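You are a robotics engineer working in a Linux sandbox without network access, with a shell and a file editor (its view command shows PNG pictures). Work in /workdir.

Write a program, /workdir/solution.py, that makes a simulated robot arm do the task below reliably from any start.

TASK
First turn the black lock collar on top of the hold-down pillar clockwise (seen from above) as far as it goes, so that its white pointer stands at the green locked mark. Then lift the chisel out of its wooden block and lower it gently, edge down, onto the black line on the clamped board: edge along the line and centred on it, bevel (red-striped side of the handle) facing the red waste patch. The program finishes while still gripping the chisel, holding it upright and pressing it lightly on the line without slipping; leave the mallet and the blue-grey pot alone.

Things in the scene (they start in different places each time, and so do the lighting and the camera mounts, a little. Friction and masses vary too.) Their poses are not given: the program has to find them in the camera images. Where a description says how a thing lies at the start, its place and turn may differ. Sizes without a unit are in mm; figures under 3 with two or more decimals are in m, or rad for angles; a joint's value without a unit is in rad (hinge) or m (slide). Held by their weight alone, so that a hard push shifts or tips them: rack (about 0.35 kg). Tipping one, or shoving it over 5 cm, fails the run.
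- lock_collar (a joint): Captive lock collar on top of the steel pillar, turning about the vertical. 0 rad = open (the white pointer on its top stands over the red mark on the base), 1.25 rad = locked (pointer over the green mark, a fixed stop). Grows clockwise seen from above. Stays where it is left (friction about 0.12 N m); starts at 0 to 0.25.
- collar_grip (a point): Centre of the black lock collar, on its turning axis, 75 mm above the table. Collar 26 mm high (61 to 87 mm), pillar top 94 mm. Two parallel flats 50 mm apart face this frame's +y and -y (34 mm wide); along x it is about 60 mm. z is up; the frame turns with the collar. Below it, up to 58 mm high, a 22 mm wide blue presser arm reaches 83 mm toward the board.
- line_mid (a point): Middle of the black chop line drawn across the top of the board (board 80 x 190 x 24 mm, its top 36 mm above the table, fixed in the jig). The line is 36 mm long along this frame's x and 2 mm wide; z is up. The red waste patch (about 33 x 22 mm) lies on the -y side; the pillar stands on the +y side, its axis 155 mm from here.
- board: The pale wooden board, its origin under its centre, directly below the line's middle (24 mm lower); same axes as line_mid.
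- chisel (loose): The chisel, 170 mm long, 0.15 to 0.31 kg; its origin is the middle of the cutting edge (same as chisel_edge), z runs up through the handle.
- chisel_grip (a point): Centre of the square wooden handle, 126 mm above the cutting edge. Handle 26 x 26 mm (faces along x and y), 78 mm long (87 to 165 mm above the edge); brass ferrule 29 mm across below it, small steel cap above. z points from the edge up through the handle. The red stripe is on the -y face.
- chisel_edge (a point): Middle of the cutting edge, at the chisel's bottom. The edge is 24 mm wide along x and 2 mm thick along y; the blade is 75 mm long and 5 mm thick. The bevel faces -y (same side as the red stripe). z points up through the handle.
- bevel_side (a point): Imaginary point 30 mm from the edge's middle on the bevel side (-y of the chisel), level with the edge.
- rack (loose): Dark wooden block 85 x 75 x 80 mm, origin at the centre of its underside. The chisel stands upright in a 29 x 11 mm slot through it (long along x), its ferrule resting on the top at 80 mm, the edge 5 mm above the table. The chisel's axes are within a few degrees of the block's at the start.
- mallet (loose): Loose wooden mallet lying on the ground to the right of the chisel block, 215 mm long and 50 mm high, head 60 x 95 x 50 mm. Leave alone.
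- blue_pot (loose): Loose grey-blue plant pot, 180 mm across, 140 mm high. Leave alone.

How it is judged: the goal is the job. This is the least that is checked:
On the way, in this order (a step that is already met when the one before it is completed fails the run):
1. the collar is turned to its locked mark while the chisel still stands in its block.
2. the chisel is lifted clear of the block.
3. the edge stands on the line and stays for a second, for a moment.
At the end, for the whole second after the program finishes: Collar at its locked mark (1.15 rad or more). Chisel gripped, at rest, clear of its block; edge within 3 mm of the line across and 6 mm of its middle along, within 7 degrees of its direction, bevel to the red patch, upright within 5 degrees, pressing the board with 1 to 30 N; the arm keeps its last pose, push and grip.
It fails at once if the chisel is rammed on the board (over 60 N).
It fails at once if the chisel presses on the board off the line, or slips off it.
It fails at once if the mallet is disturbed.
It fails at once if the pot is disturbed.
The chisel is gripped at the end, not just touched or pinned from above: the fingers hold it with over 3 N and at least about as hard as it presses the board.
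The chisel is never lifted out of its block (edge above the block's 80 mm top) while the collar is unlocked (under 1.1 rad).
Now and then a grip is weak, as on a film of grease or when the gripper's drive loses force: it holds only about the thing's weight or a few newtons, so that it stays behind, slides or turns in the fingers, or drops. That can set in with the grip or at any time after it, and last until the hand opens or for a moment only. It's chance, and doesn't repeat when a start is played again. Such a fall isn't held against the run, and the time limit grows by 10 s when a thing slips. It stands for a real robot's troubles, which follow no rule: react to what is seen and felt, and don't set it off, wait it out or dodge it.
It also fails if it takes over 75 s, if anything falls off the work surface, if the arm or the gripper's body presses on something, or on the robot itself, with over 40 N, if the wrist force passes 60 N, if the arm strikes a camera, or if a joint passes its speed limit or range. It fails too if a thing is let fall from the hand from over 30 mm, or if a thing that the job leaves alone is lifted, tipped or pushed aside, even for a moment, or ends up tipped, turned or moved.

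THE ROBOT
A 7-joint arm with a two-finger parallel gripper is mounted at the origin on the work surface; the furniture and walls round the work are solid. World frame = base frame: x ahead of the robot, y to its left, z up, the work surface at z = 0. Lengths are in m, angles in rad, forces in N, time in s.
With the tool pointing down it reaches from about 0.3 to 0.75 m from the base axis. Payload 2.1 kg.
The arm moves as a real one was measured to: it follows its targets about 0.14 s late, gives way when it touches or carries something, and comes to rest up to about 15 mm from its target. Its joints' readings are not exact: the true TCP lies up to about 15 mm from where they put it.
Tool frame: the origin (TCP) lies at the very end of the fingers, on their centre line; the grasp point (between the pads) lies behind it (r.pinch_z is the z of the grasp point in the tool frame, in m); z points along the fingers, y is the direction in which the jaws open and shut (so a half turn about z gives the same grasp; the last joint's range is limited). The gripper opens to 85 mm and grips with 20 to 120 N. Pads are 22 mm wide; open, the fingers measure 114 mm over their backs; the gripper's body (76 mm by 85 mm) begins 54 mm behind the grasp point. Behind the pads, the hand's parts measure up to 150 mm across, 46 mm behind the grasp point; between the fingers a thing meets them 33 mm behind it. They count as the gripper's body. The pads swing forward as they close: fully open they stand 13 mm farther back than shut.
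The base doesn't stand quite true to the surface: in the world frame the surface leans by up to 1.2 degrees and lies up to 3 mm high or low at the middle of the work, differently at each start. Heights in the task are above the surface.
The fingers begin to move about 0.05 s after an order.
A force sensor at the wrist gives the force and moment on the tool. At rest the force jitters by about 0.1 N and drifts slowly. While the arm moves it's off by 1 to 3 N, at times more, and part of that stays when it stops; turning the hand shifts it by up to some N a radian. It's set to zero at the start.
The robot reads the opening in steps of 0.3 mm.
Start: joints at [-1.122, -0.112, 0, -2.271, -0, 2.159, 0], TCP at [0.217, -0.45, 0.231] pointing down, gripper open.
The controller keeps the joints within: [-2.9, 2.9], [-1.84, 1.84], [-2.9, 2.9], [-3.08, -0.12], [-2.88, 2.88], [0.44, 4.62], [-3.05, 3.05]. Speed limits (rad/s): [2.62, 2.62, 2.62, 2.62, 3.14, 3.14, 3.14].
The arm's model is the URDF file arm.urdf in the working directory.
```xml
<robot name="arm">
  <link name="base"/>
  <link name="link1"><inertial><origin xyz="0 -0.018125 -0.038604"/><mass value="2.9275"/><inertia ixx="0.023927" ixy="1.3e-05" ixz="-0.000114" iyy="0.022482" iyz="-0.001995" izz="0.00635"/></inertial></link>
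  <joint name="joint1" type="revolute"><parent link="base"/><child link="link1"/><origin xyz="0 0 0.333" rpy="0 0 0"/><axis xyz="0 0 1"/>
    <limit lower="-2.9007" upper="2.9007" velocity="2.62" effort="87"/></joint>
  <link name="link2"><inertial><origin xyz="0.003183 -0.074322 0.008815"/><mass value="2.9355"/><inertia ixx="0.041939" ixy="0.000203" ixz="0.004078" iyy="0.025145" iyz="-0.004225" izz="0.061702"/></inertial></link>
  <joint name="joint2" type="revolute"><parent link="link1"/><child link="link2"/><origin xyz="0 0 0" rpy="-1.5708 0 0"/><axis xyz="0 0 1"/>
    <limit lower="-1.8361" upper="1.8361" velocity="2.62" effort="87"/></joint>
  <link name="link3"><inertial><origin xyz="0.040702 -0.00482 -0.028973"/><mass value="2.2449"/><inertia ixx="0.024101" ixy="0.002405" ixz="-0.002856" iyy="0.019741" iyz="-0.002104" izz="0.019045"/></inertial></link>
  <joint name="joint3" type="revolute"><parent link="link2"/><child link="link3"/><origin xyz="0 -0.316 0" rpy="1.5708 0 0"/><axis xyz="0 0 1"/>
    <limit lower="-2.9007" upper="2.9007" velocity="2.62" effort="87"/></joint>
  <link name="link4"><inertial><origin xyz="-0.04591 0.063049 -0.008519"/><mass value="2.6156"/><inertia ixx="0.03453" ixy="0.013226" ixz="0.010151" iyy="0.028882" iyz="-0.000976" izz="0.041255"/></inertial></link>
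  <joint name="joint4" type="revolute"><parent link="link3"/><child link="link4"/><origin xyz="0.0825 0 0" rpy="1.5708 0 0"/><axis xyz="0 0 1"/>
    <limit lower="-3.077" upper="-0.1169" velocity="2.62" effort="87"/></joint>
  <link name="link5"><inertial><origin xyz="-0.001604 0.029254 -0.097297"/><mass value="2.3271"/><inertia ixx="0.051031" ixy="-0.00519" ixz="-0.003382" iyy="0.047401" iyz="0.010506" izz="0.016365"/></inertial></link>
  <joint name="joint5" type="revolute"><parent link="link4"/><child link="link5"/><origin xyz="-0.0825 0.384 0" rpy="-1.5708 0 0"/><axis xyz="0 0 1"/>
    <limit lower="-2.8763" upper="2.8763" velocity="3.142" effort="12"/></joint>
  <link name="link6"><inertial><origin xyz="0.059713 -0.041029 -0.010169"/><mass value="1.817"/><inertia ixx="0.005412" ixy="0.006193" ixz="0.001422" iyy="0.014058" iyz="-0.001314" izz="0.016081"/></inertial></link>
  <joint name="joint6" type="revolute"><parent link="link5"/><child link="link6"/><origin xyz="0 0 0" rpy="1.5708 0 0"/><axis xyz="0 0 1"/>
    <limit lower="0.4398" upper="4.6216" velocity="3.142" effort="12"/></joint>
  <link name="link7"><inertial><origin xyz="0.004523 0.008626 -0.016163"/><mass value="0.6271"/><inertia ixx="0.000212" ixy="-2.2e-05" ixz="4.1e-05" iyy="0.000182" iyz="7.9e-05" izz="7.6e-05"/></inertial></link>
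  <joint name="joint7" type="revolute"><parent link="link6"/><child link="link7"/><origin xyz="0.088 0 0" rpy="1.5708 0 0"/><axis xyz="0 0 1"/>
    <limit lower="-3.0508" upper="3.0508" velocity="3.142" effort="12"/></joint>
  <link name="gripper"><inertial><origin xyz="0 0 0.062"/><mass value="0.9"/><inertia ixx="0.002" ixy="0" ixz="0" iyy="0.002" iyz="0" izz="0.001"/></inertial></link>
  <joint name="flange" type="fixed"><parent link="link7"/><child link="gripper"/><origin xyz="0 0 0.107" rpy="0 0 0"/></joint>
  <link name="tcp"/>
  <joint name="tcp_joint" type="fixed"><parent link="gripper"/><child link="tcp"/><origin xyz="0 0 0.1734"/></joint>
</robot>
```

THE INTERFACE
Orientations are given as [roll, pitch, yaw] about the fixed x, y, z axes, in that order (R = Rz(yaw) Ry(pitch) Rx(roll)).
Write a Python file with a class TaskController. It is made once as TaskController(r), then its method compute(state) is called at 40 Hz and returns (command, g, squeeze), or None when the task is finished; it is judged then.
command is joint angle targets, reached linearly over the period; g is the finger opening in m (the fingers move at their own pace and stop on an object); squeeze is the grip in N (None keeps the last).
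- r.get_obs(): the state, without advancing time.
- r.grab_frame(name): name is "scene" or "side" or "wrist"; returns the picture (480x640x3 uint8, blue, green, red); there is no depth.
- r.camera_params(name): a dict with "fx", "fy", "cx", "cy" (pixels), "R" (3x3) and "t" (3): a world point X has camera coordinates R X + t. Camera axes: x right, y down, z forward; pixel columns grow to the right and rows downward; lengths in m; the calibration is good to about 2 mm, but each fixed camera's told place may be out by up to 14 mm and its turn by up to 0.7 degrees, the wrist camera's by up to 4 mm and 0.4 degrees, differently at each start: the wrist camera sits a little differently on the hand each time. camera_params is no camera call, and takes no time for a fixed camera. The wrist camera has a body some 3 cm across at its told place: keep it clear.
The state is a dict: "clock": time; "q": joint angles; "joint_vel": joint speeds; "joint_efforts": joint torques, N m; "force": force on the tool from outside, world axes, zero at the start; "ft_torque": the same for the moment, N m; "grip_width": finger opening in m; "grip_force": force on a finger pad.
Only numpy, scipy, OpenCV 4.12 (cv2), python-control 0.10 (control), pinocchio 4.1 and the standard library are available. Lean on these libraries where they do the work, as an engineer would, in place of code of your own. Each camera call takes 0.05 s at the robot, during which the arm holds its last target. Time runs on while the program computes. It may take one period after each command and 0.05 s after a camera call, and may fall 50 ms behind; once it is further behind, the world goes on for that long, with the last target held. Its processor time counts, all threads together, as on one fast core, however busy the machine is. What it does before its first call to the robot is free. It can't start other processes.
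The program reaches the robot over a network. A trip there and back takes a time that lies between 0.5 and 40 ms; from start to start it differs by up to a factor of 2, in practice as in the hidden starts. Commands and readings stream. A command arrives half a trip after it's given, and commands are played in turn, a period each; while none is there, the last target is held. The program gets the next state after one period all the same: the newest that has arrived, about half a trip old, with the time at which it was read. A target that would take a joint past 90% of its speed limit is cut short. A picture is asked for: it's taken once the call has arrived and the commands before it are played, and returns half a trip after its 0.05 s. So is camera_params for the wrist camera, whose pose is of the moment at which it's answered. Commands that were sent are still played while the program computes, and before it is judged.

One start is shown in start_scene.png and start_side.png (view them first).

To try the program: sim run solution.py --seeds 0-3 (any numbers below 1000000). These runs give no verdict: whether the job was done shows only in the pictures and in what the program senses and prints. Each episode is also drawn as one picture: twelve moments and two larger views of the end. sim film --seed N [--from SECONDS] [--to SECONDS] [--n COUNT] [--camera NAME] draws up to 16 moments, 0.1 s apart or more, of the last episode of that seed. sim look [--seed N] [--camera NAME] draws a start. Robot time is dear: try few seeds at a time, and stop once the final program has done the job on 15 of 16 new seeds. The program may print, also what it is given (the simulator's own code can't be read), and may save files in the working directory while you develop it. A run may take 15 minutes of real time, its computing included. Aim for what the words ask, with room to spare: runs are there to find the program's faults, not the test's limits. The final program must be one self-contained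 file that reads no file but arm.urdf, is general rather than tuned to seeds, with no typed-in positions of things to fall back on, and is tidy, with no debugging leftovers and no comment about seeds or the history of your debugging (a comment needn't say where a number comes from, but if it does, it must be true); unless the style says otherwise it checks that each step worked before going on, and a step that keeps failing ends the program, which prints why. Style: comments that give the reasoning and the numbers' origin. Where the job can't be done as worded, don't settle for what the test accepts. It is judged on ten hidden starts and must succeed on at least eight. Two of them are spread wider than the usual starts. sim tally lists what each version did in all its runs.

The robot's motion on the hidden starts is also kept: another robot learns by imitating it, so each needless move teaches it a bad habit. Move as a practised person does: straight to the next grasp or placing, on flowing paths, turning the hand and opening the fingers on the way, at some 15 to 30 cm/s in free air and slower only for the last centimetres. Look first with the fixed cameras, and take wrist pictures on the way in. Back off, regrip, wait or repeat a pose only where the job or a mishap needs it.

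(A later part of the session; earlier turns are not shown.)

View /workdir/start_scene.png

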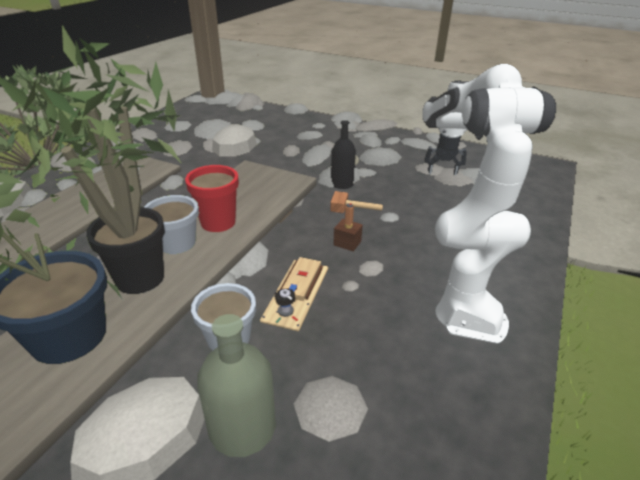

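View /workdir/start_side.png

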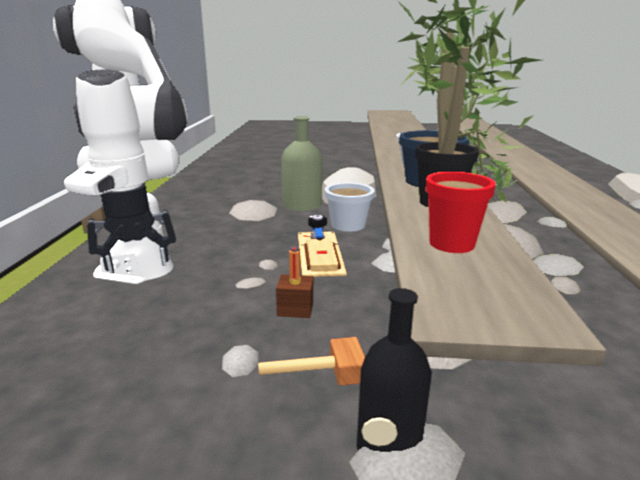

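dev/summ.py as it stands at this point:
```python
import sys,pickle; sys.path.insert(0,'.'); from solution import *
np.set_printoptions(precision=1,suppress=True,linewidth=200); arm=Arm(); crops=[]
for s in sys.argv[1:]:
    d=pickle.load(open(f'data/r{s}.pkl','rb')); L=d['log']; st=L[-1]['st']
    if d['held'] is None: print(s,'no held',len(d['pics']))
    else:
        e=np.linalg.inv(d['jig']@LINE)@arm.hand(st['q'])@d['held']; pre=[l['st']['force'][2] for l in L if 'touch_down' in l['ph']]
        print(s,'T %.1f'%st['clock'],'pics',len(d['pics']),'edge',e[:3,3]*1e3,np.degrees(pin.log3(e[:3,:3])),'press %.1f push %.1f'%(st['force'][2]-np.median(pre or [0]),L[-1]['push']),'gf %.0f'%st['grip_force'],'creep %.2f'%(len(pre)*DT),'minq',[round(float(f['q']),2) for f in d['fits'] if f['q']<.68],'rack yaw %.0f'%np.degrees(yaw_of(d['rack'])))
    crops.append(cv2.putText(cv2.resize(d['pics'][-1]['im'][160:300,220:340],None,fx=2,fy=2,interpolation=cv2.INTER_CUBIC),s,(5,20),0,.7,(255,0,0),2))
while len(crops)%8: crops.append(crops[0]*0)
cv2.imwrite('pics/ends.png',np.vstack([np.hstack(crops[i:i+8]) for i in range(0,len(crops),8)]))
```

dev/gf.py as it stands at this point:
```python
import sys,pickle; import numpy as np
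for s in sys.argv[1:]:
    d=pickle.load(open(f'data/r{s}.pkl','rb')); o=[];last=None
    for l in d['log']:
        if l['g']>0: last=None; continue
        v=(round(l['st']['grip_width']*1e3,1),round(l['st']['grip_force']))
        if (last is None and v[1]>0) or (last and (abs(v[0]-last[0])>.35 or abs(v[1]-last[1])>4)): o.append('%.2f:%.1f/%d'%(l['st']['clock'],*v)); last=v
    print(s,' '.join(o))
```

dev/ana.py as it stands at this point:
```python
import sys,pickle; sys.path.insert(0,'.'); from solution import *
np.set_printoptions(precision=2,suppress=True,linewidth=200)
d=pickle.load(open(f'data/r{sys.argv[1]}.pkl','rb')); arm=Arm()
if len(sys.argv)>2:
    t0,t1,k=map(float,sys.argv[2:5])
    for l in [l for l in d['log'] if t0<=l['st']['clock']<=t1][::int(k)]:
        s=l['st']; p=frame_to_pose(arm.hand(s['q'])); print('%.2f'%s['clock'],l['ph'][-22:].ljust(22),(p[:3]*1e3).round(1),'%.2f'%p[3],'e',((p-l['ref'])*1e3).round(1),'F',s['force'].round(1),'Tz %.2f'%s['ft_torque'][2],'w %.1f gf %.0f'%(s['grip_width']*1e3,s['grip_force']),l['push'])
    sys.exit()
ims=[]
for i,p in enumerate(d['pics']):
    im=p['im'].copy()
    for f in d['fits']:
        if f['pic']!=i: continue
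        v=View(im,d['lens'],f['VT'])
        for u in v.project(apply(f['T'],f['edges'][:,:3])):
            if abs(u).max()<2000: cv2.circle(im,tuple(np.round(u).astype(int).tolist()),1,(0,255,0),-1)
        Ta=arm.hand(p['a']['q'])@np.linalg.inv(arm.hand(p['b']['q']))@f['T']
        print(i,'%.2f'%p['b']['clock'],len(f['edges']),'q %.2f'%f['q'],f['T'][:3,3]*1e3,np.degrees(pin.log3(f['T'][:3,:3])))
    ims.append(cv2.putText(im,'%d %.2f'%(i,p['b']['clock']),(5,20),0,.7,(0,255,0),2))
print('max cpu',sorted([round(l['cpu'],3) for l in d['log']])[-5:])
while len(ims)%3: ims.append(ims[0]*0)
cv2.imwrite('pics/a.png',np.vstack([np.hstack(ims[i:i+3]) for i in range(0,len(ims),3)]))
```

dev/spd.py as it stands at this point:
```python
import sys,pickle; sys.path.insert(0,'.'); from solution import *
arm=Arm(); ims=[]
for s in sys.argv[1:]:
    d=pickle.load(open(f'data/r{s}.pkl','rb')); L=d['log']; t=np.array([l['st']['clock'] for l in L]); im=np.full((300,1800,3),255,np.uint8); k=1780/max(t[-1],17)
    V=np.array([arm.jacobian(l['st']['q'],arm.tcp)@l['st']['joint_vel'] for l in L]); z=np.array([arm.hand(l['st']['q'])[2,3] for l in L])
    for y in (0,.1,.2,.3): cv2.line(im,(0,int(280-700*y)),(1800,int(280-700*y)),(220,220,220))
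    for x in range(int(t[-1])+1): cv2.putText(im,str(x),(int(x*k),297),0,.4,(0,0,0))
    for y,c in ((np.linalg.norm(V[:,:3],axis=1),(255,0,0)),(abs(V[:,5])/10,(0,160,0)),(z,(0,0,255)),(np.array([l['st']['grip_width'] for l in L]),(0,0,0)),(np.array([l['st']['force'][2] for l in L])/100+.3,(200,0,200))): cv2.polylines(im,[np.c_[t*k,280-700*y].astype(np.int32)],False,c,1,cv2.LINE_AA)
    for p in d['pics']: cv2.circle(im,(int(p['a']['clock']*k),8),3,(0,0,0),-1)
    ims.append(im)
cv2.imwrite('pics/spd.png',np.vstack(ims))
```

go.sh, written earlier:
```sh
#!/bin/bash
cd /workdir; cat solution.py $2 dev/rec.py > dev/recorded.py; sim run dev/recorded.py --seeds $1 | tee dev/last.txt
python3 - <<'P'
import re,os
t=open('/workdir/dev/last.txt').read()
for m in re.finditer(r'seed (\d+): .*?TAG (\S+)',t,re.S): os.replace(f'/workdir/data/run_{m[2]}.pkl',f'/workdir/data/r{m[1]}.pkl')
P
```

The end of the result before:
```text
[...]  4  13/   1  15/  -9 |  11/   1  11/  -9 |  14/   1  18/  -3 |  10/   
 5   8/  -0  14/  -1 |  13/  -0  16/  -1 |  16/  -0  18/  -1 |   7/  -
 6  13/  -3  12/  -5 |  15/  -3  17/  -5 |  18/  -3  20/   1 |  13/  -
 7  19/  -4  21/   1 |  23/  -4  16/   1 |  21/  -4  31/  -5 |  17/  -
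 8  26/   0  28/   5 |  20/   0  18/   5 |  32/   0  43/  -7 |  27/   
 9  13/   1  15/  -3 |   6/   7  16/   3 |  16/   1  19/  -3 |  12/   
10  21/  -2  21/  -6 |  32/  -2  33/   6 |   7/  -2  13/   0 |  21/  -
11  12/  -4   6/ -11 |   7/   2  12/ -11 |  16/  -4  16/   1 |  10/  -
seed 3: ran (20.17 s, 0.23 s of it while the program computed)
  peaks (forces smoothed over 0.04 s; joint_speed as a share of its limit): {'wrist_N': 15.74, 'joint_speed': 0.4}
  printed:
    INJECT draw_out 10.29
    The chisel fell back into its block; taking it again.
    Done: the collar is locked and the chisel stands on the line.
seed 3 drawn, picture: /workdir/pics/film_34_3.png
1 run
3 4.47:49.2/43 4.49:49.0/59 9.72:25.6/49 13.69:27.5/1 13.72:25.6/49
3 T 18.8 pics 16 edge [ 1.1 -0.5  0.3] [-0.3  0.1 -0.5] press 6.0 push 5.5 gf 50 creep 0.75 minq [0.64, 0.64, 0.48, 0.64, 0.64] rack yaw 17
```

```bash
cd /workdir; md5sum solution.py; dev/go.sh 100-107 | grep -v -e TAG -e drawn -e printed | sed 's/(forces.*limit)//'; S=$(seq 100 107); python3 dev/summ.py $S; python3 dev/gf.py $S
```

View /workdir/pics/ends.png

```text
4a65f9e4342a2366c5f36e7b4bbc28c7  solution.py
seed 100: ran (17.04 s, 0.3 s of it while the program computed)
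  peaks : {'wrist_N': 12.45, 'joint_speed': 0.42}
    Done: the collar is locked and the chisel stands on the line.
seed 101: ran (15.96 s, 0.29 s of it while the program computed)
  peaks : {'wrist_N': 14.55, 'joint_speed': 0.52}
    Done: the collar is locked and the chisel stands on the line.
seed 102: ran (16.51 s, 0.24 s of it while the program computed)
  peaks : {'wrist_N': 12.27, 'joint_speed': 0.54}
    Done: the collar is locked and the chisel stands on the line.
seed 103: ran (15.81 s, 0.24 s of it while the program computed)
  peaks : {'wrist_N': 15.46, 'joint_speed': 0.35}
    Done: the collar is locked and the chisel stands on the line.
seed 104: ran (16.3 s, 0.23 s of it while the program computed)
  peaks : {'wrist_N': 10.71, 'joint_speed': 0.36}
    Done: the collar is locked and the chisel stands on the line.
seed 105: ran (16.87 s, 0.23 s of it while the program computed)
  peaks : {'wrist_N': 9.97, 'joint_speed': 0.35}
    Done: the collar is locked and the chisel stands on the line.
seed 106: ran (18.59 s, 0.23 s of it while the program computed)
  peaks : {'wrist_N': 9.09, 'joint_speed': 0.35}
    The grip on the chisel doesn't hold; gripping again.
    Done: the collar is locked and the chisel stands on the line.
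seed 107: ran (16.02 s, 0.24 s of it while the program computed)
  peaks : {'wrist_N': 13.93, 'joint_speed': 0.35}
    Done: the collar is locked and the chisel stands on the line.
8 run
100 T 15.6 pics 13 edge [0.6 0.3 0.7] [ 0.1  0.1 -0.2] press 5.4 push 5.5 gf 50 creep 0.73 minq [0.17, 0.62, 0.59, 0.59, 0.64] rack yaw 16
101 T 14.5 pics 11 edge [0.8 0.3 0.5] [-0.1  0.8 -0.1] press 5.8 push 6.0 gf 50 creep 0.73 minq [0.31, 0.59, 0.59] rack yaw 49
102 T 15.1 pics 12 edge [ 1.  -0.7  0.5] [-1.1 -0.1 -0.2] press 5.6 push 5.5 gf 50 creep 0.75 minq [0.56, 0.59, 0.59] rack yaw 51
103 T 14.4 pics 11 edge [ 0.4 -1.1  0.1] [-0.1 -0.  -0. ] press 6.1 push 5.5 gf 50 creep 0.73 minq [0.59, 0.59] rack yaw -1
104 T 14.9 pics 11 edge [ 1.  -1.   0.5] [0.  0.5 0. ] press 5.9 push 5.5 gf 50 creep 0.70 minq [0.59, 0.6] rack yaw 10
105 T 15.5 pics 11 edge [ 0.8 -0.1  0.8] [-0.1  0.1  0.1] press 6.0 push 5.5 gf 50 creep 0.75 minq [0.62, 0.59, 0.6] rack yaw 8
106 T 17.2 pics 13 edge [ 0.5 -1.   0.1] [0.  0.7 0.2] press 5.9 push 5.5 gf 50 creep 0.73 minq [0.57, 0.57, 0.59, 0.59] rack yaw 2
107 T 14.7 pics 11 edge [ 0.6 -1.   0.5] [ 0.2 -0.5 -0.1] press 6.0 push 5.5 gf 50 creep 0.70 minq [0.62, 0.62] rack yaw -34
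100 4.83:49.2/46 4.85:49.0/57 10.53:25.6/49
101 4.50:49.2/43 4.53:49.0/58 9.57:25.6/49
102 4.83:49.2/44 4.85:49.0/57 10.06:25.6/49
103 4.17:52.8/13 4.20:49.2/40 4.22:49.0/59 9.30:25.6/49
104 4.52:49.2/45 4.54:49.0/56 9.79:25.6/49
105 4.74:49.2/45 4.77:49.0/56 10.22:25.6/49
106 4.67:49.2/47 4.69:49.0/56 10.07:25.6/49 10.32:25.9/21 10.34:25.9/9 11.94:25.6/49
107 4.53:52.5/12 4.55:49.2/41 4.58:49.0/58 9.68:27.5/1 9.70:25.6/49
```

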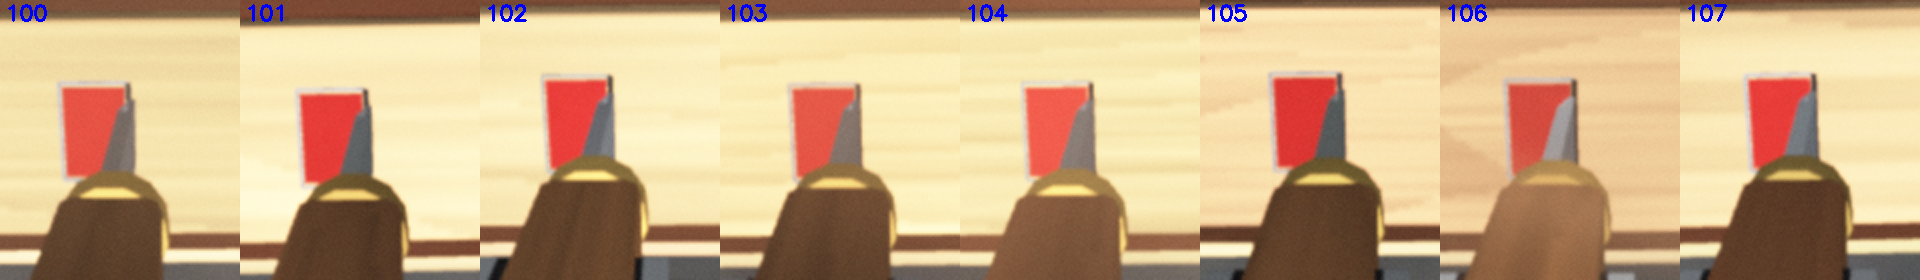

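```bash
cd /workdir; python3 dev/ana.py 102 | head -12; python3 dev/ana.py 100 | head -12; python3 dev/spd.py 100 102 106; python3 - <<'E'
import cv2; cv2.imwrite('/workdir/pics/a.png',cv2.imread('/workdir/pics/a.png')[:960])
E
```

View /workdir/pics/a.png

View /workdir/pics/spd.png

```text
0 0.40 44 q 1.00 [-1.46  0.62  3.65] [ 0.1  -0.01 -0.04]
1 2.95 120 q 0.95 [555.76 -10.62  -0.89] [ 0.53 -0.25 -5.19]
2 3.35 120 q 0.98 [556.16 -10.21  -0.95] [ 0.38 -0.32 -5.24]
3 3.90 120 q 0.96 [556.47  -9.72  -0.96] [ 0.48 -0.37 -5.23]
4 6.70 120 q 0.91 [556.79  -9.53  -1.51] [ 0.71 -0.48 -5.06]
5 8.62 48 q 0.94 [ 409.2  -247.12   -3.31] [ 0.12 -0.06 51.2 ]
5 8.62 48 q 0.56 [ 402.53 -248.26   -5.19] [  0.02  -0.02 -38.8 ]
5 8.62 24 q 1.00 [ 409.25 -247.01    1.88] [ 0.12 -0.06 50.97]
6 8.96 48 q 0.86 [ 408.34 -246.58   -3.55] [ 0.15 -0.08 51.26]
6 8.96 48 q 0.75 [ 410.54 -245.45  -42.48] [  0.13   0.06 -38.8 ]
6 8.96 24 q 1.00 [ 408.43 -246.47    1.64] [ 0.15 -0.08 50.78]
7 10.18 58 q 0.59 [  0.59  -0.39 -19.48] [-179.98   -0.31    1.74]
0 0.39 44 q 1.00 [ 2.19  0.39 -0.48] [ 0.17 -0.05  0.25]
1 3.00 120 q 0.71 [545.69  -8.41   0.24] [ -1.12   0.31 -14.01]
2 3.42 120 q 0.87 [545.23  -6.64  -1.42] [ -0.49   0.05 -14.12]
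3 3.92 120 q 0.98 [545.63  -7.18   0.26] [ -0.44   0.18 -13.93]
4 6.62 120 q 0.92 [545.53  -7.14   3.08] [ -0.68  -0.1  -13.81]
5 8.57 48 q 0.77 [ 424.41 -262.03    1.45] [ 0.09 -0.04 16.19]
5 8.57 48 q 0.17 [ 425.87 -262.72    1.6 ] [  0.04  -0.02 -83.35]
5 8.57 24 q 0.62 [ 426.37 -263.3     6.48] [ 0.09 -0.04 14.99]
6 8.90 48 q 0.88 [ 424.85 -258.79    0.41] [-0.02  0.22 16.14]
6 8.90 48 q 0.75 [ 426.96 -258.5   -36.86] [  0.08   0.08 -73.86]
6 8.90 24 q 1.00 [ 425.85 -257.55    5.44] [-0.02  0.22 16.2 ]
7 9.43 48 q 0.85 [ 425.16 -258.95    1.77] [-0.09  0.35 16.12]
```

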